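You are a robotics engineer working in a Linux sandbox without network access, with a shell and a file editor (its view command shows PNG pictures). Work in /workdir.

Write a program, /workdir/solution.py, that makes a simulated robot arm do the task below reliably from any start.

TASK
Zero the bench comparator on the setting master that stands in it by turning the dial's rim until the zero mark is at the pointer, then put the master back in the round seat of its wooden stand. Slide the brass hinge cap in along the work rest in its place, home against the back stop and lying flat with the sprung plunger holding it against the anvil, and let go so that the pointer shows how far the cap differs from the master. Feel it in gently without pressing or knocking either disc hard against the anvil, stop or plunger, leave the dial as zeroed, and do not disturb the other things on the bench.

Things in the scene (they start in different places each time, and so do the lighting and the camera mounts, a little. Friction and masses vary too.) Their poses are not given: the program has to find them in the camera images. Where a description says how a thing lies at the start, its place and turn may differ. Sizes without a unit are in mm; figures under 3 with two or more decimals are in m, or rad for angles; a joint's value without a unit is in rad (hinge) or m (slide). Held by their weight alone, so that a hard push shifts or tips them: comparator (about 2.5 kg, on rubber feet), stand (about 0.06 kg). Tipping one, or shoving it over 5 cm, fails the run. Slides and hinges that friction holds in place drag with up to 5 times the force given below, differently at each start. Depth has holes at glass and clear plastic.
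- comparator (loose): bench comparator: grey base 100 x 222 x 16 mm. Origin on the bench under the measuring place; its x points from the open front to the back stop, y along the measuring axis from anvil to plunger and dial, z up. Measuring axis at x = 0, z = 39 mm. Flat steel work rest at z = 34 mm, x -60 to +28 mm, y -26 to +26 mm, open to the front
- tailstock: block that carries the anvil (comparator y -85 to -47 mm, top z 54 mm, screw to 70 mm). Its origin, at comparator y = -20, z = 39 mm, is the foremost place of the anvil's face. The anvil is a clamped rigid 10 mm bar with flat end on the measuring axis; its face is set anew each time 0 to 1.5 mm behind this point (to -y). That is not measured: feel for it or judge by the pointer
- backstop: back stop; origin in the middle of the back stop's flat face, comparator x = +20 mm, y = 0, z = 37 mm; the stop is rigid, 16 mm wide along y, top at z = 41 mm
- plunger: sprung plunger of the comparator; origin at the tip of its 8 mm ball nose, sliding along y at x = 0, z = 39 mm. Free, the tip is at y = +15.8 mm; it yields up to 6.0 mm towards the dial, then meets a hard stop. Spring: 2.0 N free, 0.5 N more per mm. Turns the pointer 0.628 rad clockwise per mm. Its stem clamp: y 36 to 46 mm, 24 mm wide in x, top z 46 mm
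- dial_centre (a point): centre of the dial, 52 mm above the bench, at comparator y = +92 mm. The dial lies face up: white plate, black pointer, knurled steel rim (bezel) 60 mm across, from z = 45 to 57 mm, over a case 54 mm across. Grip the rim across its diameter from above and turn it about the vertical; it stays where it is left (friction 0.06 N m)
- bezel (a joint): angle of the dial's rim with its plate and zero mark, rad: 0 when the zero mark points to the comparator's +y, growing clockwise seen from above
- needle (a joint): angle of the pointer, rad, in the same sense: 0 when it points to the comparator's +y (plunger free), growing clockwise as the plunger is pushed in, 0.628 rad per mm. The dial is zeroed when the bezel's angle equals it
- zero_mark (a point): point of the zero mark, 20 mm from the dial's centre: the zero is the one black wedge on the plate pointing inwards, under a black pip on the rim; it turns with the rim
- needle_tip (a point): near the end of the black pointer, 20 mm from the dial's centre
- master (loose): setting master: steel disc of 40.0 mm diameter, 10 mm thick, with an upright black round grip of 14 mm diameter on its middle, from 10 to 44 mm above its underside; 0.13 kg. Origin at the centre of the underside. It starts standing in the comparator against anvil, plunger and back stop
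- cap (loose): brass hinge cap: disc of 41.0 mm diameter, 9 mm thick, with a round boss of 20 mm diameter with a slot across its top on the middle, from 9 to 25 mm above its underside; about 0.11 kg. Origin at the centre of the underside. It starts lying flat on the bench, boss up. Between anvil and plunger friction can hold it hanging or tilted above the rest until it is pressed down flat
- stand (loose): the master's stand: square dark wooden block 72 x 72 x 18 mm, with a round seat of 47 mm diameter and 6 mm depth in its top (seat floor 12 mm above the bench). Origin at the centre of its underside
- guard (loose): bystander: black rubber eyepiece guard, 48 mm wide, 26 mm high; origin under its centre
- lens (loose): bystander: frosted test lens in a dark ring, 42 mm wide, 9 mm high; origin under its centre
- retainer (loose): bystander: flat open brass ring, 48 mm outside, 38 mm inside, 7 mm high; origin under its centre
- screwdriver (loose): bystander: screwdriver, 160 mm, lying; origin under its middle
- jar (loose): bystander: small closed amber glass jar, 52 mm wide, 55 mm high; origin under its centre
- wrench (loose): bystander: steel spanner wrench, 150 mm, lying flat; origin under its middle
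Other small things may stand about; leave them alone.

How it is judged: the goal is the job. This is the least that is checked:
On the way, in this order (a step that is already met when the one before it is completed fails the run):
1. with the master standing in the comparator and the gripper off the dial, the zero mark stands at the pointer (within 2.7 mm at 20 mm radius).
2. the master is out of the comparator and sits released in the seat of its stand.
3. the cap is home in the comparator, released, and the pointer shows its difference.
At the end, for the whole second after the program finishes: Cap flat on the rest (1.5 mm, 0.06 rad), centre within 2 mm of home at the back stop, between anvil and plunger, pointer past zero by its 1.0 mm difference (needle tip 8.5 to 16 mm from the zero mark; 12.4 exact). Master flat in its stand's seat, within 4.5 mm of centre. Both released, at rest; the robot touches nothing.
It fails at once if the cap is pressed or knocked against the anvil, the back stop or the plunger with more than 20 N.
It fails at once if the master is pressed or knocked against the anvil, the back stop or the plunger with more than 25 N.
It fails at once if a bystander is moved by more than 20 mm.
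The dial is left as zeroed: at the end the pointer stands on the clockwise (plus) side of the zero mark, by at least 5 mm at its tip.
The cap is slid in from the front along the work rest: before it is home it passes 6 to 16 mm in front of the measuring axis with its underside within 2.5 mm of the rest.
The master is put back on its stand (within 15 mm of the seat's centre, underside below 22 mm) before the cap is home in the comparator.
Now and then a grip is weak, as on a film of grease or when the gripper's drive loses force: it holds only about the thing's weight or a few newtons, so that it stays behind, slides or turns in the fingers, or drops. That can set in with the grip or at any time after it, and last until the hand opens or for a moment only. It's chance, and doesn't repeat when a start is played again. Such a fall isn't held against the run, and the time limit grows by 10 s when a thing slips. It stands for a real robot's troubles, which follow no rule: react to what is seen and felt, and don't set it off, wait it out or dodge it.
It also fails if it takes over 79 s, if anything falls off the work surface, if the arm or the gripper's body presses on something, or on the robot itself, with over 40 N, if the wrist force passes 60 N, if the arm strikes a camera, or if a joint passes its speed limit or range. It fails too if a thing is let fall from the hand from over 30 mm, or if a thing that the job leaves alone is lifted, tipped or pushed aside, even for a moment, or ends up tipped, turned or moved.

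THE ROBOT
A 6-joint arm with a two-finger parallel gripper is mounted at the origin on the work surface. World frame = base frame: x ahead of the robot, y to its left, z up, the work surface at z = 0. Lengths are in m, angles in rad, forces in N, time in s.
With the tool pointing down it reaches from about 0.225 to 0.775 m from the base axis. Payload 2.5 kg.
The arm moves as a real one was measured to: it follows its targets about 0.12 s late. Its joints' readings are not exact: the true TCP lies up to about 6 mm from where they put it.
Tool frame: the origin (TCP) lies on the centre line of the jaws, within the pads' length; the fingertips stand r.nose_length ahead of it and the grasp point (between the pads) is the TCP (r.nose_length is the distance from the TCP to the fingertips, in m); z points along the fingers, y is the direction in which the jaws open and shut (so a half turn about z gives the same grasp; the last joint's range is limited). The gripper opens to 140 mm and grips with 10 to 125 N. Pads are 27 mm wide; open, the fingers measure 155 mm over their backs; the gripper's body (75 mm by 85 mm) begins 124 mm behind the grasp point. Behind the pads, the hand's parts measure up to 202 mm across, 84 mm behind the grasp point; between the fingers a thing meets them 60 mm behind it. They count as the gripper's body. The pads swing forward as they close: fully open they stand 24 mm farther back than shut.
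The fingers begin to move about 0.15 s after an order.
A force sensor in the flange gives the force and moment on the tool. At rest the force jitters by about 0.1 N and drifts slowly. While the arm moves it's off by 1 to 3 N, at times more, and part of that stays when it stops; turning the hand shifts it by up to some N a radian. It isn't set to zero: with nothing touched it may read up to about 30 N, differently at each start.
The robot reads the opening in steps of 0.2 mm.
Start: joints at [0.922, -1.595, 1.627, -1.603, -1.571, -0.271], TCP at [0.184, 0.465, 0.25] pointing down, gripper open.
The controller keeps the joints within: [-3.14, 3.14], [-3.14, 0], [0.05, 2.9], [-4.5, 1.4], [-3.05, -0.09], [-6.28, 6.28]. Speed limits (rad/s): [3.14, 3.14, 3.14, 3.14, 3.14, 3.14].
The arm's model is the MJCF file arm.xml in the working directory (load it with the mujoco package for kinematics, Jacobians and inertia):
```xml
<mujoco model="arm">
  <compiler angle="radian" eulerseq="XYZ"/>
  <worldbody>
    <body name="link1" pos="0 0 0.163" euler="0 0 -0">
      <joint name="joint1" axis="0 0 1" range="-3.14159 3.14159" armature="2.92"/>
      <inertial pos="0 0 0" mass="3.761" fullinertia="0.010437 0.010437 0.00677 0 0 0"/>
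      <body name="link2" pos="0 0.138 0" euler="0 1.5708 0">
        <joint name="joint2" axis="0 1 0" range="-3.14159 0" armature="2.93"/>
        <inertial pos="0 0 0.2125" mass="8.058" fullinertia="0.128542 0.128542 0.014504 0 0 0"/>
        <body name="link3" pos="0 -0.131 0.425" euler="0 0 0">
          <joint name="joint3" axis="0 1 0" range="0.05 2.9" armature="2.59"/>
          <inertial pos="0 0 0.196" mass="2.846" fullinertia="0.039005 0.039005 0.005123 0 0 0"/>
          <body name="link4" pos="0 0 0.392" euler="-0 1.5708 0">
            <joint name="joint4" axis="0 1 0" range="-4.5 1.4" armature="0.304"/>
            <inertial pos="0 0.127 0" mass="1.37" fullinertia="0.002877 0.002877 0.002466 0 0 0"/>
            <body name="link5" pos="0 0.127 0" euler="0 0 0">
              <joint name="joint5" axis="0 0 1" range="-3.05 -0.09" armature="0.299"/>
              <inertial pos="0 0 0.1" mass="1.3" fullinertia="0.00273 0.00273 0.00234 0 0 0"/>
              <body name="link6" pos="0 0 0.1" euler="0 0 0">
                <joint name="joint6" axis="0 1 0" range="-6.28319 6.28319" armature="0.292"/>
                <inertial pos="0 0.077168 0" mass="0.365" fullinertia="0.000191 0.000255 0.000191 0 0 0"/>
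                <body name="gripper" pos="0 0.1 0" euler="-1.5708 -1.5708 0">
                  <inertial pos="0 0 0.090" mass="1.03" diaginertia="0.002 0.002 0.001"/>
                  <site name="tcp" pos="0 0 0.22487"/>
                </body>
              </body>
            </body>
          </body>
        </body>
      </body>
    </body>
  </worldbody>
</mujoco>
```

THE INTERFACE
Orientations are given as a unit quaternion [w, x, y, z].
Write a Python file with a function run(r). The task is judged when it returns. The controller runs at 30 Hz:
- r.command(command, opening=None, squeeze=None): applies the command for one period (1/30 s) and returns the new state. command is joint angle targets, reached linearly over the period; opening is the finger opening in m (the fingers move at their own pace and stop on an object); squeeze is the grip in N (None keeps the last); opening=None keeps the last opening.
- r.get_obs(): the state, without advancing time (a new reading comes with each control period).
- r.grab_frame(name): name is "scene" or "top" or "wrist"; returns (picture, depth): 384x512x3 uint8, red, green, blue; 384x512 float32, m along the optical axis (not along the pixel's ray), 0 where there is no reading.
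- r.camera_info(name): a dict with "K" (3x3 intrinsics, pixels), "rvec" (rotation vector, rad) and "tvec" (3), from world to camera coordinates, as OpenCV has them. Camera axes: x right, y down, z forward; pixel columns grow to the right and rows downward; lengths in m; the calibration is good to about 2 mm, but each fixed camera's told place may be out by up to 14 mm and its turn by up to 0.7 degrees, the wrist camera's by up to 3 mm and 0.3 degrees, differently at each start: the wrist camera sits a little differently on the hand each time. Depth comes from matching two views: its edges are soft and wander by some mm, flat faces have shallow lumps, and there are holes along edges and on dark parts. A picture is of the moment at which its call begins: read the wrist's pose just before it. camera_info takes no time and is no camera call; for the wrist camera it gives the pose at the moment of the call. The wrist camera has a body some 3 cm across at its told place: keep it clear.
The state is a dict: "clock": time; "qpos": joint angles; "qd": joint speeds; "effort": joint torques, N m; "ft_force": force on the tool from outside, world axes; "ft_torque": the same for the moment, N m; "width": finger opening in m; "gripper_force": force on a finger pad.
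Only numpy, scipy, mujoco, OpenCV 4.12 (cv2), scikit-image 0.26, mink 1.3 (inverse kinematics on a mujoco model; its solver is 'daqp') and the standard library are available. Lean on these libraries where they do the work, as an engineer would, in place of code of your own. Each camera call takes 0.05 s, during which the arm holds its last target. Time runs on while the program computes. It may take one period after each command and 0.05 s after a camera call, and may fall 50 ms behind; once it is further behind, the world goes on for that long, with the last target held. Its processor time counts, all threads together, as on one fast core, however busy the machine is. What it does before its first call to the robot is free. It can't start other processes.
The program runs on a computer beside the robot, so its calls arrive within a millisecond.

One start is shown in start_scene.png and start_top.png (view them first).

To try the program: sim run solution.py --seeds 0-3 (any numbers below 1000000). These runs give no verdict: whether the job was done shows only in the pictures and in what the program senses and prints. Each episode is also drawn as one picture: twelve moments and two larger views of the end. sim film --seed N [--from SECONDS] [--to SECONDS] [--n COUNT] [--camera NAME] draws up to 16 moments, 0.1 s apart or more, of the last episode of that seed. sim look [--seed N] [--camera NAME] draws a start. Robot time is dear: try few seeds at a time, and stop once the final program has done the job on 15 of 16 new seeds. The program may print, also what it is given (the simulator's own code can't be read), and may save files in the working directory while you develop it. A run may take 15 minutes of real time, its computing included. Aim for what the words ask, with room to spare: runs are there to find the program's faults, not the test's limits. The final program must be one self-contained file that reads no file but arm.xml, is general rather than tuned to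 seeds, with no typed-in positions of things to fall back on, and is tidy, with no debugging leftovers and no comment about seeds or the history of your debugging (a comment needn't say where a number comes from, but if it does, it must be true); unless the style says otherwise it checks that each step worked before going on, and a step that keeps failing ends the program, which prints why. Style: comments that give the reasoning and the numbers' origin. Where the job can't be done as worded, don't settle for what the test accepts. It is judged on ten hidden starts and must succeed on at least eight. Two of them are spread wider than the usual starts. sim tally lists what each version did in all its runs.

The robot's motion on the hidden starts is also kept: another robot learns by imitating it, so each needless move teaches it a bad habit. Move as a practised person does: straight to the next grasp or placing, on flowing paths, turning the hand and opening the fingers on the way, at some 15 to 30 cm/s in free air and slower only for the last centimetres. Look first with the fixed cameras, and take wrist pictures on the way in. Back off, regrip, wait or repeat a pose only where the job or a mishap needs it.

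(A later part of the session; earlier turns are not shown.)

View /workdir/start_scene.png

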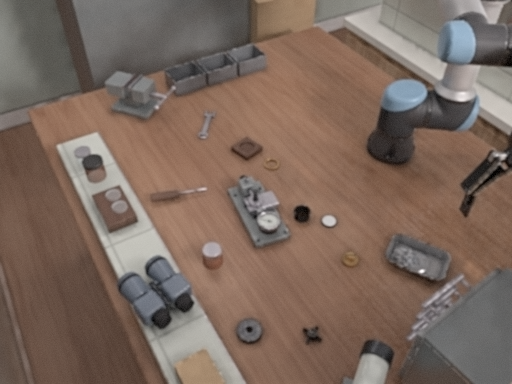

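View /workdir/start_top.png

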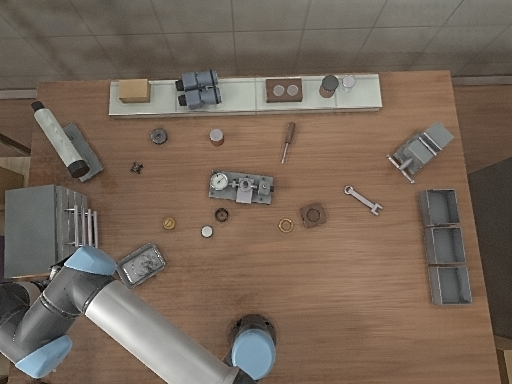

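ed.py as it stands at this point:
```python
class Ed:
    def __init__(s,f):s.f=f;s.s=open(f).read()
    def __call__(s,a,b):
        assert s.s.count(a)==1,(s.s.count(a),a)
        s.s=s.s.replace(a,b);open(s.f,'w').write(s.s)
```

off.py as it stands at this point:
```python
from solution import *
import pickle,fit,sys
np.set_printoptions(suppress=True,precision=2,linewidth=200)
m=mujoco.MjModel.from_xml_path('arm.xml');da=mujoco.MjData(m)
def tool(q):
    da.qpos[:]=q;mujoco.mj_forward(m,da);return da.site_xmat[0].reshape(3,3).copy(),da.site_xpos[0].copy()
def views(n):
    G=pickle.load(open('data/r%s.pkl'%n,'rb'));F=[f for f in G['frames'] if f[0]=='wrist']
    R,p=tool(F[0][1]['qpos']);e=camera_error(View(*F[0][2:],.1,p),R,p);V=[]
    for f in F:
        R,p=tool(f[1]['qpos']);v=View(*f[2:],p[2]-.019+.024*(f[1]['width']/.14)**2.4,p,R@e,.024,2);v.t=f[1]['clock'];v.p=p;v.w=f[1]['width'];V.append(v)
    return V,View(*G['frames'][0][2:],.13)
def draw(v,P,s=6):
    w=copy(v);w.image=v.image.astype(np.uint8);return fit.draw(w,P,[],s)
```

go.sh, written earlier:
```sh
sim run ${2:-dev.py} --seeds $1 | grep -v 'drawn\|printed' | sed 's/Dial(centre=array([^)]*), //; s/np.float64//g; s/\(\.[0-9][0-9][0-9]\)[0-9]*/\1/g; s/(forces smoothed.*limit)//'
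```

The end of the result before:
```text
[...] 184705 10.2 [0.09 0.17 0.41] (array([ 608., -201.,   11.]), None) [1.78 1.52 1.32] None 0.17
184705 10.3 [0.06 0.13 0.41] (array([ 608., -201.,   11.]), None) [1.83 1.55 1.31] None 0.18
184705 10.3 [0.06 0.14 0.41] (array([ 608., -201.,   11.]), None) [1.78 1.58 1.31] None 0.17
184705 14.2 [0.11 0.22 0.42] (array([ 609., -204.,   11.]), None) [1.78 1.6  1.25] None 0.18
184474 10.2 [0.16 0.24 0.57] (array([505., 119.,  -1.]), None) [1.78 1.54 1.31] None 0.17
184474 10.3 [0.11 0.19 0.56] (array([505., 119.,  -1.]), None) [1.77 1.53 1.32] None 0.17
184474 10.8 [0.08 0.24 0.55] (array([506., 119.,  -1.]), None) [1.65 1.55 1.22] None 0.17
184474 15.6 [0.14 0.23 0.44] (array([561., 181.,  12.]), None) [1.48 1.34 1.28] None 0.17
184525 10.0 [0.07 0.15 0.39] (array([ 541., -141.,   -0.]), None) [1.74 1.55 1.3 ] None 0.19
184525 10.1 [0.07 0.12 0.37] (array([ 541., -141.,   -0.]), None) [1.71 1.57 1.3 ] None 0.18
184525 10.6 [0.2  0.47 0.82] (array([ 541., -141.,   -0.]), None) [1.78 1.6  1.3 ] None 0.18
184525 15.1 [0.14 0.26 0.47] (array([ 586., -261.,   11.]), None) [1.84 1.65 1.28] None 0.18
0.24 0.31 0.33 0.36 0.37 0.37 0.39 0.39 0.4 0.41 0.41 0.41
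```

```bash
cd /workdir; python - <<'E'
from ed import Ed
import re
r=Ed('p1.py')
r("< 0.3 * summit.sum()","< 0.2 * summit.sum()")
r=Ed('p2.py')
r("0.25 if upright > 0.35 else upright - 0.1","min(0.22, upright - 0.1)")
r('''            dial = self.turn_rim(dial)
            if abs(dial.reading) < 0.05:
                break
''','''            if abs(dial.reading) < ZERO_AIM:
                break
            dial = self.turn_rim(dial)
''')
r("not 0.05 <= abs","not ZERO_AIM <= abs")
r("        if abs(dial.reading) > 0.09:  # 1.8 mm at the tip\n","        if abs(dial.reading) > ZERO_LIMIT:\n")
r("LANDING_X = ","ZERO_AIM, ZERO_LIMIT = 0.05, 0.09  # rad: 1.0 and 1.8 mm at the pointer's tip, of 2.7 allowed\nLANDING_X = ")
r("{mishap}.', arm.obs['clock'])","{mishap}.')\n                print('at', arm.obs['clock'])")
E
cat > mk.sh <<'E'
cat p1.py p2.py rec.py > dev.py
cat p1.py p2.py | grep -v "^ *print('" > solution.py
E
sh mk.sh; cat solution.py; awk 'length>100' solution.py; python - <<'E'
import pickle,numpy as np
np.set_printoptions(suppress=True,precision=2,linewidth=220)
L=np.array(pickle.load(open('/workdir/data/r184705.pkl','rb'))['ticks'])
k=(L[:,0]>24.9)&(L[:,0]<26.4);print(L[k][::2][:,[0,3,7,9,10,11]]*[1,1e3,1e3,1,1,1])
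E
```

```text
"""Zero a bench comparator on its master, stow the master, and gauge the hinge cap.

The top camera says roughly where things are. The wrist camera, calibrated on the hand's own
pads, measures each thing on the way in, so the arm's joint errors cancel. The last
millimetres into the seat and the comparator are felt with the force sensor.

The hand always points down. A pose is [x, y, z, yaw]; the hand's yaw is the heading of the
tool's x axis, the side on which the camera sits. Lengths are in m; shapes are drawn in mm.
"""
from collections import deque, namedtuple
from copy import copy
from functools import partial

import cv2
import mink
import mujoco
import numpy as np
from scipy.ndimage import gaussian_filter1d
from scipy.optimize import least_squares
from scipy.spatial.transform import Rotation

MM = 1e-3
DT = 1 / 30

# From the task's description, in the comparator's frame.
DIAL_Y, POINTER_Z, RIM_BOTTOM, RIM_TOP = 92 * MM, 52 * MM, 45 * MM, 57 * MM
REST_Z, STOP_X, PLUNGER_FREE_Y = 34 * MM, 20 * MM, 15.8 * MM
DIAL_GAIN = 0.628 / MM  # pointer angle per plunger travel
SEAT_Z = 12 * MM
PLATE_Z = 49.5 * MM  # the dial's plate, measured in the wrist camera's depth


class Mishap(Exception):
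    """A step went wrong in a way that another try may mend."""


class GiveUp(Exception):
    """The job cannot be finished."""


def rot(angle):
    return np.array([[np.cos(angle), -np.sin(angle)], [np.sin(angle), np.cos(angle)]])


def wrap(angle):
    return (angle + np.pi) % (2 * np.pi) - np.pi


def offset(pose, x=0.0, y=0.0, z=0.0, yaw=0.0):
    """The pose shifted and turned in its own frame."""
    return pose + np.r_[rot(pose[3]) @ [x, y], z, yaw]


def local(pose, point):
    """A world point in the frame of the pose."""
    return np.r_[rot(-pose[3]) @ (point[:2] - pose[:2]), point[2] - pose[2]]


def place(points, pose):
    """Points given in the frame of the pose, in the world."""
    return np.concatenate([points[..., :2] @ rot(pose[3]).T, points[..., 2:]], -1) + pose[:3]


# ---------------------------------------------------------------- models of the things

# An outline is a 2 x N x 3 array: points on edges, and neighbours that give the edges' direction.
def segment(a, b, count):
    a, b = np.array(a, float), np.array(b, float)
    points = a + np.linspace(0.08, 0.92, count)[:, None] * (b - a)
    return np.stack([points, points + 0.001 * (b - a)]) * MM


def circle(x, y, z, radius, count):
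    a = np.linspace(0, 2 * np.pi, count, endpoint=False) + np.array([[0], [0.01]])
    return np.stack([x + radius * np.cos(a), y + radius * np.sin(a), np.full_like(a, z)], -1) * MM


def rectangle(x0, x1, y0, y1, z, count):
    corners = [(x0, y0, z), (x1, y0, z), (x1, y1, z), (x0, y1, z)]
    return np.hstack([segment(corners[i - 1], corners[i], count) for i in range(4)])


def comparator_relief(x, y):
    """The base's place under the origin and the tailstock's width were measured in pictures."""
    h = 16.0 * ((abs(x) < 50) & (abs(y - 17) < 111))
    h[(abs(x + 16) < 44) & (abs(y) < 26)] = 34
    h[(abs(x) < 12) & (abs(y - 41) < 5)] = 46
    h[(abs(x) < 18) & (abs(y + 66) < 19)] = 54
    h[np.hypot(x, y - 92) < 30] = 53
    return h, (abs(x) < 68) & (abs(y - 17) < 125) & (np.hypot(x, y) > 22)


def stand_relief(x, y):
    square = np.maximum(abs(x), abs(y))
    return 18.0 * (square < 36) - 6.0 * (np.hypot(x, y) < 23.5), square < 48


def disc_relief(radius, thickness, knob_radius, height):
    """A disc with a knob, which may lean towards +x after a fall. What lies around a leaning
    disc is unknown, so only the free space round its knob is then compared."""
    def relief(x, y, lean=0.0):
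        r = np.hypot(x - thickness * np.sin(lean), y)
        off_knob = np.hypot(x - height * np.sin(lean), y) - knob_radius
        h = np.where(off_knob < 0, height, thickness * (r < radius))
        region = (r < radius - 1) | (off_knob < 9) if lean else r < radius + 3
        return h / np.cos(lean) - x * np.tan(lean), region
    return relief


# relief(x, y) gives the height and the region to compare; span is that region's radius.
# Small things are alike in relief, so off_colour(yellow, warm) adds a penalty from 0 to 1 for the
# wrong colour: yellow is the excess over the bench's, warm the share of the bench's.
Shape = namedtuple('Shape', 'name relief span outline off_colour', defaults=[None])
COMPARATOR = Shape('comparator', comparator_relief, 160 * MM, np.hstack([
    rectangle(-49.3, 50, -94, 126.8, 16, 20), rectangle(-59.2, 27.7, -26, 26, 34, 10),
    circle(0, 92, 57, 29.5, 40)]))
STAND = Shape('stand', stand_relief, 68 * MM, np.hstack([
    rectangle(-36, 36, -36, 36, 18, 12), circle(0, 0, 18, 23.5, 40)]),
    lambda yellow, warm: 3 * (0.65 - warm))
MASTER = Shape('master', disc_relief(20, 10.0, 7, 44.0), 34 * MM, np.hstack([
    circle(0, 0, 10, 20, 40), circle(0, 0, 44, 7, 24)]), lambda yellow, warm: 2 * (warm - 0.7))
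# Brass on brass shows no edge: the cap's outline is its silhouette, a little below the disc's top.
CAP = Shape('cap', disc_relief(20.5, 9.0, 10, 25.0), 30 * MM, circle(0, 0, 7, 20.5, 48),
            lambda yellow, warm: 1 - yellow / 0.06)

# The edges of the fully open pads that the wrist camera sees, in the tool frame. The sizes are
# the mean of fits over a dozen starts, over which the camera's mounting error averages out.
PAD_OUTLINE = np.hstack([segment(a, b, count) for s in (1, -1) for a, b, count in (
    ((-12.5, 70 * s, -9), (12.5, 70 * s, -9), 12),
    ((-12.5, 70 * s, -9), (-12.5, 70 * s, -34), 12),
    ((12.5, 75.8 * s, -9), (12.5, 75.8 * s, -44), 8),
    ((12.5, 71 * s, -9), (12.5, 75 * s, -9), 6))])


# ---------------------------------------------------------------- vision

def bench_plane(points):
    """Plane z = a x + b y + c through the bench, which most of the low points lie on."""
    A, z = np.c_[points[:, :2], np.ones(len(points))], points[:, 2]
    keep = abs(z - np.median(z[abs(z) < 0.03])) < 12 * MM
    for band in (8 * MM, 5 * MM, 4 * MM, 3 * MM):
        plane = np.linalg.lstsq(A[keep], z[keep], rcond=None)[0]
        keep = abs(A @ plane - z) < band
    return plane


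def tints(colours):
    """Two measures that hardly depend on brightness and are zero for grey: yellowness, which the
    orange bench lacks and brass has, and warmth, which wood and brass both have."""
    red, green, blue = colours.T
    return (green - blue - 0.8 * (red - green)) / (red + 20), (red - blue) / (red + 20)


class View:
    """One picture with its depth, its camera turned about a pivot so that the bench is level.

    shift and roll correct the told camera pose first; points above the ceiling are left out.
    """

    def __init__(self, info, image, depth, ceiling, pivot=None, shift=0.0, roll=0.0, stride=1):
        self.K, self.image, self.depth = info['K'], image.astype(np.float32), depth
        R = Rotation.from_rotvec(np.array(info['rvec'])).as_matrix()
        eye = shift - R.T @ info['tvec']
        pivot = eye if pivot is None else pivot
        # Depth is smeared across steps, leaving points in mid-air: drop pixels on a steep slope.
        box = np.ones((3, 3), np.uint8)
        step = cv2.dilate(depth, box) - cv2.erode(np.where(depth > 0, depth, 9), box)
        good = (depth > 0) & (step < 0.025 * depth)
        v, u = np.multiply(np.nonzero(good[::stride, ::stride]), stride)
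        rays = np.c_[u, v, np.ones(len(u))] @ (np.linalg.inv(self.K).T @ R)
        points = eye + rays * depth[v, u, None]
        keep = (points[:, 2] > -0.04) & (points[:, 2] < ceiling)
        points, self.colours = points[keep], self.image[v[keep], u[keep]]

        a, b, c = bench_plane(points[::11])
        turn = (Rotation.from_rotvec([0, 0, roll]) * Rotation.from_rotvec([-b, a, 0])).as_matrix()
        self.turn, self.R, self.eye = turn, R @ turn.T, pivot + turn @ (eye - pivot)
        self.points = pivot + (points - pivot) @ turn.T
        self.bench_z = a * pivot[0] + b * pivot[1] + c
        on_bench = abs(self.points[::11, 2] - self.bench_z) < 4 * MM
        self.bench_yellow, self.bench_warm = np.median(tints(self.colours[::11][on_bench]), axis=1)

    def below(self, ceiling):
        """The same view without the points above a lower ceiling."""
        view, keep = copy(self), self.points[:, 2] < ceiling
        view.points, view.colours = self.points[keep], self.colours[keep]
        return view

    def project(self, points):
        u = (points - self.eye) @ (self.K @ self.R).T
        return u[..., :2] / u[..., 2:]

    def sample(self, picture, points):
        u = self.project(points).astype(np.float32)
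        return cv2.remap(picture, u[..., 0], u[..., 1], cv2.INTER_CUBIC)

    def grid(self, centre, half, cell):
        """Plan view: the first cell's place, and each cell's seen flag, height (mm) and colour."""
        count = np.round(np.broadcast_to(half, 2) / cell).astype(int)
        corner, size = centre[:2] - count * cell, 2 * count + 1
        keep = np.all(abs(self.points[:, :2] - centre[:2]) < (count + 0.49) * cell, axis=1)
        points = self.points[keep]
        index = np.round((points[:, :2] - corner) / cell).astype(int) @ [size[1], 1]
        hits, height, yellow, warm = (
            np.bincount(index, w, size.prod()).reshape(size).astype(np.float32)
            for w in (None, (points[:, 2] - self.bench_z) / MM, *tints(self.colours[keep])))
        seen, hits = (hits > 0).astype(np.float32), np.maximum(hits, 1)
        return corner, seen, height / hits, yellow / hits, warm / hits


def correlate(picture, kernel):
    return cv2.matchTemplate(picture, kernel.astype(np.float32), cv2.TM_CCORR)


def vertex(values, i):
    """The place of a minimum at index i, refined by a parabola through its neighbours."""
    around = values[max(i - 1, 0):i + 2]
    if len(around) < 3 or not np.isfinite(around).all():
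        return i
    left, middle, right = around
    return i + 0.5 * (left - right) / (left + right - 2 * middle + 1e-9)


def match(view, shape, centre, window, cell, yaws=(0.0,)):
    """Slide a shape's relief over the depth near a place; return its pose and its misfit.

    The misfit is the variance of the height error over that of the relief: near 0 for the
    thing itself, 1 for bare bench. Hidden cells are left out, and the thing may stand on anything.
    """
    corner, seen, height, yellow, warm = view.grid(centre, np.add(window, shape.span), cell)
    n = int(shape.span / cell)
    gx, gy = np.mgrid[-n:n + 1, -n:n + 1] * cell / MM
    best = None, np.inf
    if not seen.any():
        return best
    for yaw in yaws:
        c, s = np.cos(yaw), np.sin(yaw)
        relief, region = shape.relief(c * gx + s * gy, c * gy - s * gx)
        summit = region & (relief > 0.8 * relief[region].max())
        relief = cv2.GaussianBlur(relief, (0, 0), 0.7) * region
        count = np.maximum(correlate(seen, region), 1)
        h, t = correlate(height, region) / count, correlate(seen, relief) / count
        var_h = correlate(height ** 2, region) / count - h * h
        var_t = correlate(seen, relief ** 2) / count - t * t
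        cov = correlate(height, relief) / count - h * t
        misfit = (var_h + var_t - 2 * cov) / np.maximum(var_t, 1)
        if shape.off_colour:
            misfit += np.clip(shape.off_colour(
                correlate(yellow, region) / count - view.bench_yellow,
                correlate(warm, region) / count / view.bench_warm), 0, 1)
        # A match counts only if enough of the thing is in view, its top included.
        misfit[(count < 0.3 * region.sum()) | (var_t < 0.4 * relief[region].var())
               | (correlate(seen, summit) < 0.2 * summit.sum())] = np.inf
        i, j = np.unravel_index(np.argmin(misfit), misfit.shape)
        if misfit[i, j] < best[1]:
            xy = corner + cell * (n + np.array([vertex(misfit[:, j], i), vertex(misfit[i], j)]))
            best = np.r_[xy, view.bench_z + (h - t)[i, j] * MM, yaw], misfit[i, j]
    return best


def fit_edges(view, picture, outline, start, reaches, scale, hidden=None):
    """Move outline(x) onto the picture's strongest nearby edges, searching less far (px) each
    round; return x and the share of the outline that found an edge."""
    x = start
    for reach in reaches:
        points = outline(x)
        u, ahead = view.project(points)
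        normal = (ahead - u)[:, ::-1] * [1, -1] / np.linalg.norm(ahead - u, axis=1)[:, None]
        steps = np.arange(-reach - 0.5, reach + 0.51, 1 / 8)
        across = (u[:, None] + steps[:, None] * normal[:, None]).astype(np.float32)
        profile = cv2.remap(picture, across[..., 0], across[..., 1], cv2.INTER_CUBIC)
        profile = profile.reshape(len(u), len(steps), -1)
        contrast = np.linalg.norm(profile[:, 8:] - profile[:, :-8], axis=2)
        peak = np.argmax(contrast, axis=1)
        found = (peak > 0) & (peak < contrast.shape[1] - 1) & (contrast.max(axis=1) > 10)
        if hidden:
            found &= ~hidden(points[0])
        edge = u + steps[peak + 4, None] * normal

        def errors(p):
            gap = np.sum((view.project(outline(p)[0]) - edge) * normal, axis=1)
            return np.r_[gap[found], 0.4 * (p - start) / scale]
        fit = least_squares(errors, x, loss='cauchy', f_scale=reach / 4, x_scale=scale, ftol=1e-3)
        x = fit.x
    return x, np.sum(abs(fit.fun[:-len(x)]) < 0.7) / len(u)


def locate(view, shape, guess, window, yaws=(0.0,), worst=0.45):
    """Pose of a thing in a wrist view, or None: depth finds it, the sharper colour edges fix it."""
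    pose, misfit = match(view, shape, guess, window, max(2 * MM, shape.span / 40),
                         guess[3] + np.asarray(yaws))
    if misfit > worst:
        return None
    if abs(pose[2] - view.bench_z) < 4 * MM:
        pose[2] = view.bench_z  # it stands on the bench, whose height is known far better
    nearest = cv2.erode(np.where(view.depth > 0, view.depth, 9), np.ones((5, 5), np.uint8))

    def hidden(points):
        return view.sample(nearest, points[None])[0] < (points - view.eye) @ view.R[2] - 15 * MM

    def moved(x):
        return pose + np.insert(x, 2, 0)
    x, _ = fit_edges(view, view.image, lambda x: place(shape.outline, moved(x)), np.zeros(3),
                     (4, 2, 1.5), np.array([3 * MM, 3 * MM, 0.03]), hidden)
    return moved(x)


def camera_error(view, tool_axes, tcp):
    """Shift, in the tool frame, that makes the wrist camera see the open pads where they are."""
    def outline(x):
        return (PAD_OUTLINE + x) @ (view.turn @ tool_axes).T + tcp
    hand = np.float32(255) * ((view.depth > 0) & (view.depth < 0.3))
    hand = cv2.GaussianBlur(cv2.medianBlur(hand, 3), (0, 0), 1)
    scale = np.full(3, 5 * MM)
    x, _ = fit_edges(view, hand, outline, np.zeros(3), (9, 3), scale)
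    x, share = fit_edges(view, view.image, outline, x, (3, 1.5, 1.5), scale)
    if share < 0.35:
        raise GiveUp('the pads were not found in the wrist picture')
    return -x


Dial = namedtuple('Dial', 'centre pointer reading')
< truncated lines 323-766 >
            return max(np.sum((abs(x) < half_x) & (abs(y) < half_y)), 2)  # two may be noise
        return offset(hand, yaw=min((0.0, 0.5, -0.5, 1.0, -1.0, 1.5, -1.5), key=clashes))

    def go_to_disc(self, part, fallen):
        """Bring the open hand over a disc, measuring the disc's place on the way."""
        arm, name = self.arm, part.shape.name

        def sight(view):
            if fallen:
                pose, lean = locate_fallen(view, part, self.discs[name], 40 * MM) or (None, None)
            else:
                pose, lean = locate_disc(view, part, self.discs[name], 40 * MM), None
            if pose is None:
                return None
            self.discs[name] = pose
            if lean is not None:
                # Pads along the lean take it as it lies; it rocks flat when it is let go.
                turn = wrap(2 * (lean - self.comparator[3])) / 2
                return offset(self.holding(part, pose), yaw=turn)
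            if self.in_gauge(pose):
                pose[2] = self.comparator[2] + REST_Z
            return self.roomy(part, pose, view)
        pose = self.discs[name]
        height = max(self.tallest(pose), pose[2] + part.top) + HEADROOM + arm.nose()
        arm.rise(height)
        arm.run_up_to(height - 30 * MM)
        arm.aim(self.roomy(part, pose))
        self.home_in(sight, name, (0.08, 0.015))

    def take(self, part):
        """Come down on the disc below the hand, grip it, and draw it out if it is in the gauge."""
        arm, pose = self.arm, self.discs[part.shape.name]
        gate = max(pose[2] + part.top + 3 * MM, self.tallest(pose)) + arm.nose()
        if not arm.lower(self.holding(part, pose)[2], gate):
            raise Mishap('the fingers landed on something')
        arm.grip(part.knob, DISC_SQUEEZE)
        if self.in_gauge(pose):
            # The cap must go back to where the plunger lets go, to be slid in anew. The master
            # is only eased off, by less than half a pad's width in case it stays behind.
            x = local(self.comparator, pose)[0]
            draw = min((-20 if part is CAP_PART else -10) * MM - x, 0)
            arm.add(stroke(offset(arm.goal(), x=draw, z=MM) - arm.goal(), speed=0.06, ramp=0.3))
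            arm.run(within=5 * MM)

    def carry(self, part, goal):
        """Lift the held disc and set off towards a hand pose."""
        arm, hand = self.arm, self.hand_height(part)
        height = self.tallest(goal) + HEADROOM
        arm.rise(height + hand)
        # Once the disc is above its neighbours, the rest of the lift overlaps the way.
        arm.run_up_to(max(self.tallest(arm.pose), height - 25 * MM) + hand)
        arm.aim(goal)

    def set_down(self, part, pose, sag):
        """Lower the held disc until it bears; return how far above the expected height that is."""
        arm, z = self.arm, self.holding(part, pose)[2]
        gate = self.tallest(pose) + sag + self.hand_height(part)
        if arm.lower(z + sag + 2 * MM, gate, speed=0.13):
            # Zeroed anew at the end of the descent, unless the disc has begun to bear already.
            if arm.force()[2] < 2.5:
                arm.tare()
            if not arm.feel_down(sag + 7 * MM):
                raise Mishap('nothing is felt under the disc')
        return arm.pose[2] - z

    def let_go(self, part):
        """Open, and go up until the wrist camera sees the whole disc below the fingertips."""
        arm = self.arm
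        arm.release(DISC_OPENING)
        clear = arm.pose[2] + part.top - part.thickness + 4 * MM
        arm.rise(clear + 25 * MM)
        while len(arm.plan) and arm.actual()[2] < clear:
            arm.tick()

    def find_again(self, part):
        """After a mishap, look for a disc around the hand."""
        arm = self.arm
        here = arm.actual()
        arm.release(DISC_OPENING)
        arm.rise(self.comparator[2] + 0.11 + arm.nose())
        arm.run()
        # The hand hides what lies behind it, so the second look is from farther back and higher.
        for back in (False, True):
            if back:
                arm.add(stroke(offset(arm.pose, x=-0.09, z=0.05) - arm.pose))
                arm.run()
            view = arm.look()
            self.see_comparator(view)
            found = locate_fallen(view, part, here, 0.25 if back else 0.12)
            if found:
                self.discs[part.shape.name] = found[0]
                return
        raise GiveUp(f'the {part.shape.name} has toppled over or is out of sight')

    # ---- the three steps

    def zero_dial(self):
        arm = self.arm
        turn = 0.8  # rad; about what the hand starts with, and a middling turn of the rim

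        def at_dial(tips):
            return offset(self.comparator, y=DIAL_Y, z=tips + arm.nose(60 * MM), yaw=turn)

        def sight(view):
            return at_dial(0) if self.see_comparator(view, 40 * MM, np.radians([-4, 0, 4])) else None
        # The fingertips keep above the master's 78 mm until the wrist camera has found the dial.
        arm.opening = DIAL_OPENING
        arm.add(stroke(at_dial(0.095) - arm.goal(), ramp=0.6))
        self.home_in(sight, 'comparator', (0.11, 0.02))
        if not arm.lower(at_dial(RIM_BOTTOM + TIP_GAP)[2], at_dial(RIM_TOP + 15 * MM)[2], 0.12):
            raise Mishap('the fingers landed on something')
        # The fingers start 0.15 s after the order, which leaves time for a close reading.
        arm.opening -= 4 * MM
        arm.tick()
        dial = self.see_dial()
        arm.aim(at_dial(0), ramp=0.15)
        for _ in range(TRIES):
            if abs(dial.reading) < ZERO_AIM:
                break
            dial = self.turn_rim(dial)

        # Letting go could have moved the rim, so it is read once more as the hand lifts off.
        arm.rise(self.comparator[2] + REST_Z + MASTER_PART.top + 10 * MM + arm.nose())
        arm.run_up_to(at_dial(RIM_TOP + 3 * MM)[2])
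        dial = self.see_dial()
        if abs(dial.reading) > ZERO_LIMIT:
            raise Mishap(f'the pointer stands {dial.reading:.2f} rad off the zero mark')
        self.master_pointer = dial.pointer
        self.discs['master'] = self.on_rest(MASTER_PART, 0)
        arm.aim(self.holding(MASTER_PART, self.discs['master']))
        arm.run(within=60 * MM)
        arm.opening = DISC_OPENING
        arm.run(within=15 * MM)

    def turn_rim(self, dial):
        """Grip the rim, turn it by the dial's reading and let go; return the new reading."""
        arm = self.arm
        # Turn back first if the rim's turn would bring the hand far round (after a slip, say).
        end = arm.pose[3] - dial.reading - self.comparator[3]
        if abs(end) > 1.0:
            arm.add(stroke(np.array([0, 0, 0, np.clip(-end, -1.5, 1.5)])))
            arm.run()
        arm.grip(60 * MM, DIAL_SQUEEZE)
        for _ in range(2):
            asked = dial.reading
            arm.add(stroke(np.array([0, 0, 0, -asked]), ramp=0.4))
            # Yield to the rim, so that the turn is about the dial's axis and the base stays put.
            while len(arm.plan) or abs(arm.actual()[3] - arm.pose[3]) > 0.01:
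                arm.tick(give(arm.force(), 3.0))
            dial = self.see_dial()
            if not ZERO_AIM <= abs(dial.reading) < 0.3 * abs(asked):
                break  # zeroed, or the rim did not follow and needs a fresh grip
        arm.release(DIAL_OPENING)
        return dial

    def stow_master(self):
        arm, part = self.arm, MASTER_PART
        slide = np.zeros(2)

        def above_seat():
            return offset(self.roomy(part, offset(self.stand, z=SEAT_Z)), x=-slide[0])

        def sight(view):
            slide[:] = self.slide_in_hand(view, part)
            return above_seat() if self.see_stand(view) else None
        self.carry(part, above_seat())
        self.home_in(sight, 'stand')
        early = self.set_down(part, offset(self.stand, z=SEAT_Z), slide[1])
        self.let_go(part)
        pose = locate_disc(arm.look(), part, offset(self.stand, z=SEAT_Z), 12 * MM)
        if pose is None or not self.in_seat(pose):
            raise Mishap('the master is not lying in its seat')

    def gauge_cap(self):
        arm, part = self.arm, CAP_PART
        slide = np.zeros(2)

        def landing():
            return self.on_rest(part, LANDING_X - slide[0])

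        def sight(view):
            slide[:] = self.slide_in_hand(view, part)
            seen = self.see_comparator(view.below(arm.actual()[2] - self.hand_height(part)))
            return self.holding(part, landing()) if seen else None
        if not self.in_gauge(arm.pose - UP * self.hand_height(part)):
            self.carry(part, self.holding(part, landing()))
            self.home_in(sight, 'comparator', (0.02,))
        early = self.set_down(part, landing(), slide[1])
        if early > 1.5 * MM or slide.any() or arm.obs['gripper_force'] < 0.5 * DISC_SQUEEZE:
            arm.release(DISC_OPENING)
            raise Mishap('the cap is not held firmly and square')
        self.slide_home()
        # Friction at anvil and plunger could leave it hanging, so it is pressed flat.
        arm.feel_down(2.5 * MM, force=5.0, speed=5 * MM)
        self.let_go(part)
        arm.run()

        view = arm.look()
        self.see_comparator(view)
        dial = read_dial(view, self.comparator)
        home = self.on_rest(part, CAP_HOME_X)
        pose = locate_disc(view, part, home, 10 * MM)
        if pose is None or abs(local(home, pose)[0]) > 2 * MM or pose[2] - home[2] > 2.5 * MM:
            raise Mishap('the cap is not lying at the back stop')
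        difference = dial.reading / DIAL_GAIN
        if abs(difference - 2 * (part.radius - MASTER_PART.radius)) > 0.25 * MM:
            raise Mishap(f'the pointer shows {difference / MM:+.2f} mm')
        print(f'Done: the cap gauges {difference / MM:+.2f} mm against the master.')

    def slide_home(self):
        """Slide the held cap along the rest until the back stop is felt."""
        arm = self.arm
        arm.add(stroke(UP * 0.5 * MM, ramp=0.1))  # just takes the load off the rest
        arm.run()
        # A still picture gives the best line, and meanwhile the force sensor settles.
        self.see_comparator(arm.look())
        x = local(self.comparator, arm.pose)[0]
        arm.aim(self.holding(CAP_PART, self.on_rest(CAP_PART, x)), ramp=0.15)
        arm.run()
        arm.tare()
        ahead, left = (offset(self.comparator, *xy) - self.comparator for xy in ((1, 0), (0, 1)))
        speed, drag = 0.0, 0.0
        for _ in range(round(8.0 / DT)):
            to_go = CAP_HOME_X - local(self.comparator, arm.actual())[0]
            push = -arm.force() @ ahead
            # Sliding past anvil and plunger drags by some 3 N; the stop shows as a rise over that.
            if to_go > STOP_DOUBT:
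                drag += 0.3 * (push - drag)
            stopped = push > 10.0 or (to_go <= STOP_DOUBT and push > max(drag, 2.0) + 3.5)
            if stopped or to_go < -STOP_DOUBT - MM:
                break
            # The plunger alone pushes with up to 4.6 N. Outside -6 to +1 N the anvil or the
            # plunger's hard stop is in the way: yield sideways, and slow down meanwhile.
            side = arm.force() @ left + 2.5
            wanted = np.clip(2.5 * (to_go - 1.5 * MM), 4 * MM, 35 * MM)
            wanted *= np.clip(1 - (abs(side) - 4.5) / 3, 0.2, 1)
            speed = min(wanted, speed + 0.15 * DT)
            arm.tick(ahead * speed * DT + left * give(side, 3.5))
        arm.pose += ahead * ((arm.actual() - arm.pose) @ ahead)
        if not stopped or to_go > STOP_DOUBT:
            arm.release(DISC_OPENING)
            raise Mishap('the back stop was not felt where it should be')

    # ---- the whole

    def back_off(self):
        """Get clear, and to where the wrist camera sees more."""
        arm = self.arm
        arm.rise(max(arm.goal()[2] + 20 * MM, self.comparator[2] + 0.095 + arm.nose()))
        arm.run()
        arm.aim(offset(arm.pose, x=-50 * MM))
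        arm.run()

    def set_zero(self):
        for _ in range(TRIES):
            try:
                return self.zero_dial()
            except Mishap as mishap:
                print(f'Zeroing: {mishap}.')
                self.arm.release(DIAL_OPENING)
                self.back_off()
        raise GiveUp(f'zeroing the dial failed {TRIES} times')

    def move_disc(self, part, deliver):
        """Fetch a disc and deliver it, finding it again whenever it is lost on the way."""
        arm = self.arm
        for attempt in range(TRIES):
            try:
                if arm.held_width is None:
                    if attempt:
                        self.find_again(part)
                        if part is MASTER_PART and self.in_seat(self.discs['master']):
                            return  # it fell into place
                    if attempt or part is CAP_PART:  # zeroing ends over the master
                        self.go_to_disc(part, fallen=attempt > 0)
                    self.take(part)
                elif attempt:
                    self.back_off()
                deliver()
                return
            except Mishap as mishap:
                print(f'Moving the {part.shape.name}: {mishap}.')
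        raise GiveUp(f'moving the {part.shape.name} failed {TRIES} times')

    def run(self):
        self.set_zero()
        self.stand, self.discs['cap'] = self.from_top(self.stand), self.from_top(self.discs['cap'])
        self.map_obstacles()
        self.move_disc(MASTER_PART, self.stow_master)
        stowed = offset(self.stand, z=SEAT_Z + MASTER_PART.top)
        self.obstacles = np.vstack([self.obstacles, stowed[:3]])
        self.move_disc(CAP_PART, self.gauge_cap)


def run(r):
    try:
        Job(r).run()
    except (GiveUp, Mishap) as reason:
        print(f'Stopped: {reason}.')
        if self.held_width and self.obs['width'] < self.held_width and self.obs['gripper_force'] < 1:
        self.obstacles = np.vstack([points[keep], offset(self.comparator, 0, -66 * MM, 70 * MM)[:3]])
            return at_dial(0) if self.see_comparator(view, 40 * MM, np.radians([-4, 0, 4])) else None
[[24.92 76.96 83.85  0.72 -0.53  0.06]
 [24.98 71.98 79.95  2.09 -1.05  0.39]
 [25.05 68.41 75.32  1.44 -0.33  0.06]
 [25.12 66.72 71.26  0.54  0.4  -0.5 ]
 [25.18 66.28 68.45  0.49  0.83  0.05]
 [25.25 66.06 66.97 -0.22 -0.07  0.41]
 [25.32 65.66 66.32  0.38 -0.42  0.28]
 [25.38 65.26 65.88  0.32 -0.79  0.71]
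 [25.45 64.86 65.46  0.62 -0.73  0.69]
 [25.52 64.46 65.07  0.73 -0.56  0.64]
 [25.58 64.06 64.67  0.59 -0.84  2.16]
 [25.65 63.66 64.43  0.57 -0.71  3.56]
 [25.72 63.26 64.11  1.05 -0.97  3.85]
 [25.78 62.86 63.73  1.15 -0.67  3.84]
 [25.85 62.46 63.34  1.07 -0.44  3.96]
 [25.92 62.06 62.95  0.86 -0.27  4.02]
 [25.98 63.32 62.68  1.39 -0.33  3.04]
 [26.1  63.45 63.12  0.78 -0.45  0.49]
 [26.17 63.45 63.29  0.91 -0.56  0.53]
 [26.23 63.45 63.34 -0.8   0.04  0.01]
 [26.3  63.45 63.36 -0.44  0.02  0.08]
 [26.37 63.45 63.37 -0.5  -0.28  0.01]]
```

```bash
cd /workdir; python - <<'E'
from ed import Ed
r=Ed('p1.py')
r("REST_Z, STOP_X, PLUNGER_FREE_Y = 34 * MM, 20 * MM, 15.8 * MM","REST_Z, STOP_X = 34 * MM, 20 * MM")
r("# From the task's description, in the comparator's frame.","# From the task's description, in the frames of the comparator and the stand.")
r("were measured in pictures.","are estimated from pictures.")
r("COMPARATOR = Shape(","# The comparator's outline is its top faces as fitted in still pictures: a little inside its sizes.\nCOMPARATOR = Shape(")
r("The sizes are\n# the mean of fits over","The sizes come\n# from fits over")
r("'centre pointer reading'","'pointer reading'")
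r("The dial's centre, the pointer's angle, and its angle past the zero mark (clockwise).","The pointer's angle and its angle past the zero mark, both clockwise.")
r("Dial(centre, pointer,","Dial(pointer,")
r("# The pointer's tail ends 8 mm out and the wedge begins at 17 mm: between is only the pointer.","# In pictures the tail ends about 9 mm out and the wedge begins at 18: between is the pointer.")
r=Ed('p2.py')
r('''        if self.held_width and self.obs['width'] < self.held_width and self.obs['gripper_force'] < 1:
''','''        # No force alone may be a weak drive with the thing still there; then the hand must not open.
        slack = self.obs['gripper_force'] < 1
        if self.held_width and slack and self.obs['width'] < self.held_width:
''')
r("No force alone may be a weak drive with the thing still there; then the hand must not open.","Slack fingers may still have the thing between them; it is gone only if they close too.")
r('''        self.obstacles = np.vstack([points[keep], offset(self.comparator, 0, -66 * MM, 70 * MM)[:3]])''','''        screw = offset(self.comparator, 0, -66 * MM, 70 * MM)
        self.obstacles = np.vstack([points[keep], screw[:3]])''')
r('''            return at_dial(0) if self.see_comparator(view, 40 * MM, np.radians([-4, 0, 4])) else None
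''','''            # The top camera may be out by 14 mm and 0.7 degrees (15 mm more), and its cells are 8.
            seen = self.see_comparator(view, 40 * MM, np.radians([-4, 0, 4]))
            return at_dial(0) if seen else None
''')
r("and 0.7 degrees (15 mm more), and its cells are 8.","in place and as much again by its turn.")
r('''        left = np.cumsum(self.plan[::-1, :2], axis=0)[::-1]
        to_line_up = np.sum(np.hypot(*left.T) > 2 * MM)
''','''        left = np.cumsum(self.plan[::-1], axis=0)[::-1]
        to_line_up = np.sum((np.hypot(left[:, 0], left[:, 1]) > 2 * MM) | (abs(left[:, 3]) > 0.1))
''')
r("            while len(arm.plan) or abs(arm.actual()[3] - arm.pose[3]) > 0.01:\n","            for _ in range(len(arm.plan) + LAG_TICKS):\n")
r("CRUISE = ","LAG_TICKS = 4  # the arm follows 0.12 s late\nCRUISE = ")
r('''        early = self.set_down(part, offset(self.stand, z=SEAT_Z), slide[1])
        self.let_go(part)
        pose = locate_disc(arm.look(), part, offset(self.stand, z=SEAT_Z), 12 * MM)
        print('seat', early / MM, None''','''        seat = offset(self.stand, z=SEAT_Z)
        self.set_down(part, seat, slide[1])
        self.let_go(part)
        pose = locate_disc(arm.look(), part, seat, 12 * MM)
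        print('seat', None''')
r('''        if early > 1.5 * MM or slide.any() or arm.obs['gripper_force'] < 0.5 * DISC_SQUEEZE:
''','''        # A firm, square cap bears within 0.5 mm of the expected height. Early, it hangs low or
        # askew; late, it is sliding up in the fingers. Letting go lays it flat for a new grip.
        if abs(early) > 1.2 * MM or slide.any() or arm.obs['gripper_force'] < 0.5 * DISC_SQUEEZE:
''')
r("        print('dial', dial, local(self.comparator, dial.centre) / MM)\n","        print('dial', dial)\n")
r('''    def zero_dial(self):
''','''    def zero_dial(self):
        """Turn the rim until the zero mark is at the pointer; end on the way down to the master."""
''')
r('''    def stow_master(self):
''','''    def stow_master(self):
        """Put the held master into the stand's seat."""
''')
r('''    def gauge_cap(self):
''','''    def gauge_cap(self):
        """Set the held cap on the rest, slide it home, let go and read the dial."""
''')
r("        self.master_pointer = dial.pointer\n        self.discs","        self.master_pointer = dial.pointer\n        # Gripped a hair towards the plunger, which yields; the anvil would not.\n        self.discs")
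r("            # Sliding past anvil and plunger drags by some 3 N; the stop shows as a rise over that.\n","            # Sliding past anvil and plunger drags by up to 3 N; the stop shows as a rise over\n            # that. At 10 N, half the limit, the slide ends wherever it is.\n")
r("            wanted = np.clip(2.5","            # 35 mm/s along the rest, 4 mm/s at the end, where the arm's lag adds only 1 N or so.\n            wanted = np.clip(2.5")
r("arm.aim(at_dial(0), ramp=0.15)","arm.aim(at_dial(0), ramp=0.15)")
r("        difference = dial.reading / DIAL_GAIN\n","        # The pointer proves that it lies against the anvil; the job allows 0.3 mm.\n        difference = dial.reading / DIAL_GAIN\n")
E
cat >> rec.py <<'E'
_match=match;MF=[]
def match(*a,**k):
    r=_match(*a,**k);MF.append('%s%.2f'%(a[1].name[:2],r[1]));return r
_run0=_run
def _run(r):
    try:_run0(r)
    finally:print(' '.join(MF[:40]))
E
sh mk.sh; awk 'length>100' solution.py
(cat dev.py inj.py; echo "PLAN={'master':(1.50,1.53,.15),'cap':(.6,1.4,.034)}") > devA.py
(cat dev.py inj.py; echo "PLAN={'master':(.6,1.2,.05),'cap':(.3,1.8,.15)}") > devB.py
(cat dev.py inj.py; echo "PLAN={'master':(.4,1.7,.15),'cap':(.3,2.2,.15)}") > devC.py
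F='grip \|dial p\|turned\|check'
sh go.sh 23 devA.py | grep -v "$F"; sh go.sh 27-28 devB.py | grep -v "$F"; sh go.sh 29-32 devC.py | grep -v "$F"
```

```text
seed 23: ran (29.37 s, 0.07 s of it while the program computed)
  peaks : {'wrist_N': 19.11, 'joint_speed': 0.38}
    dial Dial(pointer=(1.680), reading=(0.659))
    INJECT master 7.42 (8.919, 0.15, 0.014)
    inhand [ 0.695 -0.936]
    inhand [ 0.764 -0.521]
    Moving the master: it slipped out of the fingers.
    at 9.283
    Moving the master: the master is not in sight.
    at 10.033
    inhand [ 2.597 -0.034]
    seat [ 2.339 -1.624 -0.318]
    INJECT cap 19.15 (20.178, 0.034, 0.02)
    inhand [0.996 0.968]
    rest 1.878 21.633
    Moving the cap: the cap is not held firmly and square.
    at 21.9
    rest 0.094 24.933
    stop 0.774 5.670 2.005 -3.527 6.386e-14 26.95
    end Dial(pointer=(2.280), reading=(0.665)) 0.595 [-1.009 -1.207  0.805]
    Done: the cap gauges +1.06 mm against the master.
    co0.13 st0.32 ca0.17 co0.06 co0.06 co0.07 co0.57 co0.14 st0.07 st0.05 co0.30 ma0.51 ma0.17 ma0.30 ma0.55 ma0.22 ma0.27 ma0.55 co0.24 ma0.48 ma0.18 ma0.23 ma0.48 ma0.15 ma0.23 st0.04 ma0.06 ca0.07 ca0.05 co0.15 co0.16 ca0.05 ca0.04 ca0.06 ca0.06 co0.46 co0.14 ca0.05
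    data/r189503.pkl
1 run
seed 27: ran (27.72 s, 0.26 s of it while the program computed)
  peaks : {'wrist_N': 9.09, 'joint_speed': 0.34}
    dial Dial(pointer=(1.436), reading=(0.458))
    INJECT master 7.46 (8.401, 0.05, 0.014)
    inhand [-0.801  8.024]
    inhand [-0.937  8.076]
    seat [ 0.355 -0.319  0.031]
    INJECT cap 16.71 (17.024, 0.15, 0.02)
    Moving the cap: it slipped out of the fingers.
    at 17.375
    inhand [ 0.243 -0.313]
    rest 0.288 22.975
    stop -0.047 5.736 2.053 -3.128 7.258e-15 25.191
    end Dial(pointer=(2.040), reading=(0.600)) 0.599 [-1.521 -1.35   0.628]
    Done: the cap gauges +0.96 mm against the master.
    co0.17 st0.20 ca0.26 co0.20 co0.06 co0.07 co0.56 co0.10 st0.04 st0.02 ma0.09 ca0.05 ca0.04 co0.30 ca0.07 ca0.07 ca0.04 ca0.04 ca0.05 ca0.05 co0.14 co0.55 co0.12 ca0.08
    data/r190725.pkl
seed 28: ran (27.31 s, 0.11 s of it while the program computed)
  peaks : {'wrist_N': 9.76, 'joint_speed': 0.38}
    dial Dial(pointer=(2.235), reading=(1.074))
    INJECT master 7.84 (8.523, 0.05, 0.014)
    inhand [-1.26   2.138]
    inhand [0.096 2.455]
    seat [-0.363 -0.104 -0.148]
    Moving the cap: the cap is not in sight.
    at 13.375
    INJECT cap 15.66 (16.879, 0.15, 0.02)
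    inhand [ 0.356 -0.088]
    Moving the cap: it slipped out of the fingers.
    at 17.241
    inhand [ 0.261 -0.513]
    Moving the cap: the comparator is not in sight.
    at 19.641
    inhand [ 0.364 -0.099]
    rest 0.450 22.475
    stop -0.859 5.595 1.684 -3.841 1.604e-13 24.891
    end Dial(pointer=(2.829), reading=(0.612)) 0.595 [ 1.009 -0.474  0.496]
    Done: the cap gauges +0.98 mm against the master.
    co0.14 st0.42 st0.25 ca0.26 co0.05 co0.05 co0.07 co0.56 co0.14 st0.03 st0.02 ma0.08 ca1.56 ca0.57 co0.09 ca0.06 ca0.06 ca0.04 ca0.04 co0.14 co0.17 ca0.05 ca0.05 ca0.06 ca0.06 co0.55 co0.13 co0.49 co0.12 ca0.08
    data/r190785.pkl
2 run
seed 29: ran (31.7 s, 0.13 s of it while the program computed)
  peaks : {'wrist_N': 11.91, 'joint_speed': 0.41}
    dial Dial(pointer=(2.166), reading=(1.101))
    INJECT master 7.28 (8.778, 0.15, 0.014)
    inhand [-0.419 -0.401]
    Moving the master: it slipped out of the fingers.
    at 9.2
    inhand [0.87  0.067]
    seat [-0.269 -0.922 -0.042]
    INJECT cap 19.07 (20.426, 0.15, 0.02)
    Moving the cap: it slipped out of the fingers.
    at 19.733
    inhand [-0.853 -0.293]
    rest 0.275 25.566
    stop -1.737 8.396 4.593 -0.942 2.633 29.483
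    end Dial(pointer=(2.757), reading=(0.601)) 0.597 [ 0.472 -0.764  0.62 ]
    Done: the cap gauges +0.96 mm against the master.
    co0.14 st0.20 ca0.20 co0.05 co0.05 co0.06 co0.48 co0.13 st0.07 co0.14 ma0.07 ma0.07 ma0.08 ma0.08 ma0.24 ma0.41 ma0.62 ma0.24 st0.12 st0.02 ma0.13 ca0.08 ca0.06 coinf ca0.05 ca0.05 ca0.05 ca0.05 ca0.06 ca0.06 co0.13 co0.52 co0.13 ca0.08
    data/r192286.pkl
seed 30: ran (26.62 s, 0.12 s of it while the program computed)
  peaks : {'wrist_N': 9.34, 'joint_speed': 0.36}
    dial Dial(pointer=(1.582), reading=(0.518))
    INJECT master 7.23 (8.039, 0.15, 0.014)
    inhand [ 0.831 13.903]
    inhand [ 0.947 13.891]
    seat [ 0.841  0.099 -0.189]
    INJECT cap 15.22 (15.580, 0.15, 0.02)
    Moving the cap: it slipped out of the fingers.
    at 15.95
    inhand [-0.325 -0.077]
    rest 0.359 21.816
    stop -0.765 5.882 2.057 -4.640 1.728e-14 24.2
    end Dial(pointer=(2.163), reading=(0.610)) 0.573 [ 0.539 -1.134  0.54 ]
    Done: the cap gauges +0.97 mm against the master.
    co0.16 st0.33 ca0.14 co0.04 co0.06 co0.08 co0.55 co0.09 st0.11 st0.03 ma0.12 ca0.05 ca0.07 co0.16 ca0.03 ca0.03 ca0.05 ca0.05 ca0.06 ca0.06 co0.12 co0.53 co0.10 ca0.08
    data/r191912.pkl
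seed 31: ran (30.13 s, 0.23 s of it while the program computed)
  peaks : {'wrist_N': 22.72, 'joint_speed': 0.49}
    dial Dial(pointer=(1.673), reading=(0.678))
    INJECT master 7.42 (8.541, 0.15, 0.014)
    Moving the master: it slipped out of the fingers.
    at 8.916
    inhand [-0.195  0.002]
    inhand [-0.042 -0.304]
    seat [ 0.333 -0.92  -0.059]
    INJECT cap 19.95 (21.823, 0.15, 0.02)
    inhand [ 0.973 -0.363]
    rest 4.342 22.166
    Moving the cap: the hand met something.
    at 22.2
    rest 0.078 25.466
    stop 0.196 6.237 1.635 -3.909 -3.724e-14 27.65
    end Dial(pointer=(2.262), reading=(0.622)) 0.579 [-0.711 -0.861  0.21 ]
    Done: the cap gauges +0.99 mm against the master.
    co0.19 st0.18 ca0.26 co0.48 co0.05 co0.07 co0.58 co0.14 co0.09 ma0.09 ma0.09 ma0.13 ma0.13 ma0.20 ma0.20 st0.04 st0.02 ma0.07 ca0.05 ca0.05 co0.12 co0.15 ca0.07 ca0.05 ca0.08 ca0.08 co0.47 co0.11 ca0.07
    data/r191844.pkl
seed 32: ran (27.19 s, 0.12 s of it while the program computed)
  peaks : {'wrist_N': 8.86, 'joint_speed': 0.34}
    dial Dial(pointer=(1.660), reading=(0.491))
    INJECT master 6.94 (7.794, 0.15, 0.014)
    inhand [ 3.478 15.346]
    inhand [ 1.979 15.077]
    seat [ 0.776 -2.638  0.048]
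    INJECT cap 14.93 (16.310, 0.15, 0.02)
    Moving the cap: it slipped out of the fingers.
    at 16.691
    inhand [-0.775 -0.559]
    rest 0.267 22.158
    stop -1.826 5.920 1.492 -3.592 0.007 24.808
    end Dial(pointer=(2.229), reading=(0.623)) 0.543 [-0.958 -1.768  0.379]
    Done: the cap gauges +0.99 mm against the master.
    co0.15 st0.24 ca0.15 co0.06 co0.05 co0.07 co0.64 co0.10 st0.14 st0.03 ma0.12 ca0.06 ca0.06 co0.14 ca0.07 ca0.07 ca0.06 ca0.07 ca0.07 ca0.07 co0.12 co0.53 co0.14 ca0.05
    data/r191878.pkl
4 run
```

```bash
cd /workdir; python pl.py 190785 10 21; python - <<'E'
from off import *
V,T=views(190785)
print(search(T.below(.13),STAND,.006,range(0,90,15)),search(T.below(.13),STAND,.004,range(0,90,10)))
import glob
E=[]
for f in glob.glob('data/r*.pkl'):
    T=View(*pickle.load(open(f,'rb'))['frames'][0][2:],.13);E.append([search(T,STAND,.006,range(0,90,15))[0],search(T,STAND,.005,range(0,90,10))[0]])
print(np.sort(E,0)[-8:].T)
E
```

View /workdir/b.png

```text
(np.float32(0.4054807), array([ 0.65, -0.15,  0.  ,  0.26])) (np.float32(0.2732258), array([ 0.65, -0.15,  0.  ,  0.17]))
[[0.3  0.31 0.32 0.32 0.34 0.34 0.36 0.41]
 [0.23 0.24 0.25 0.25 0.25 0.26 0.28 0.3 ]]
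```

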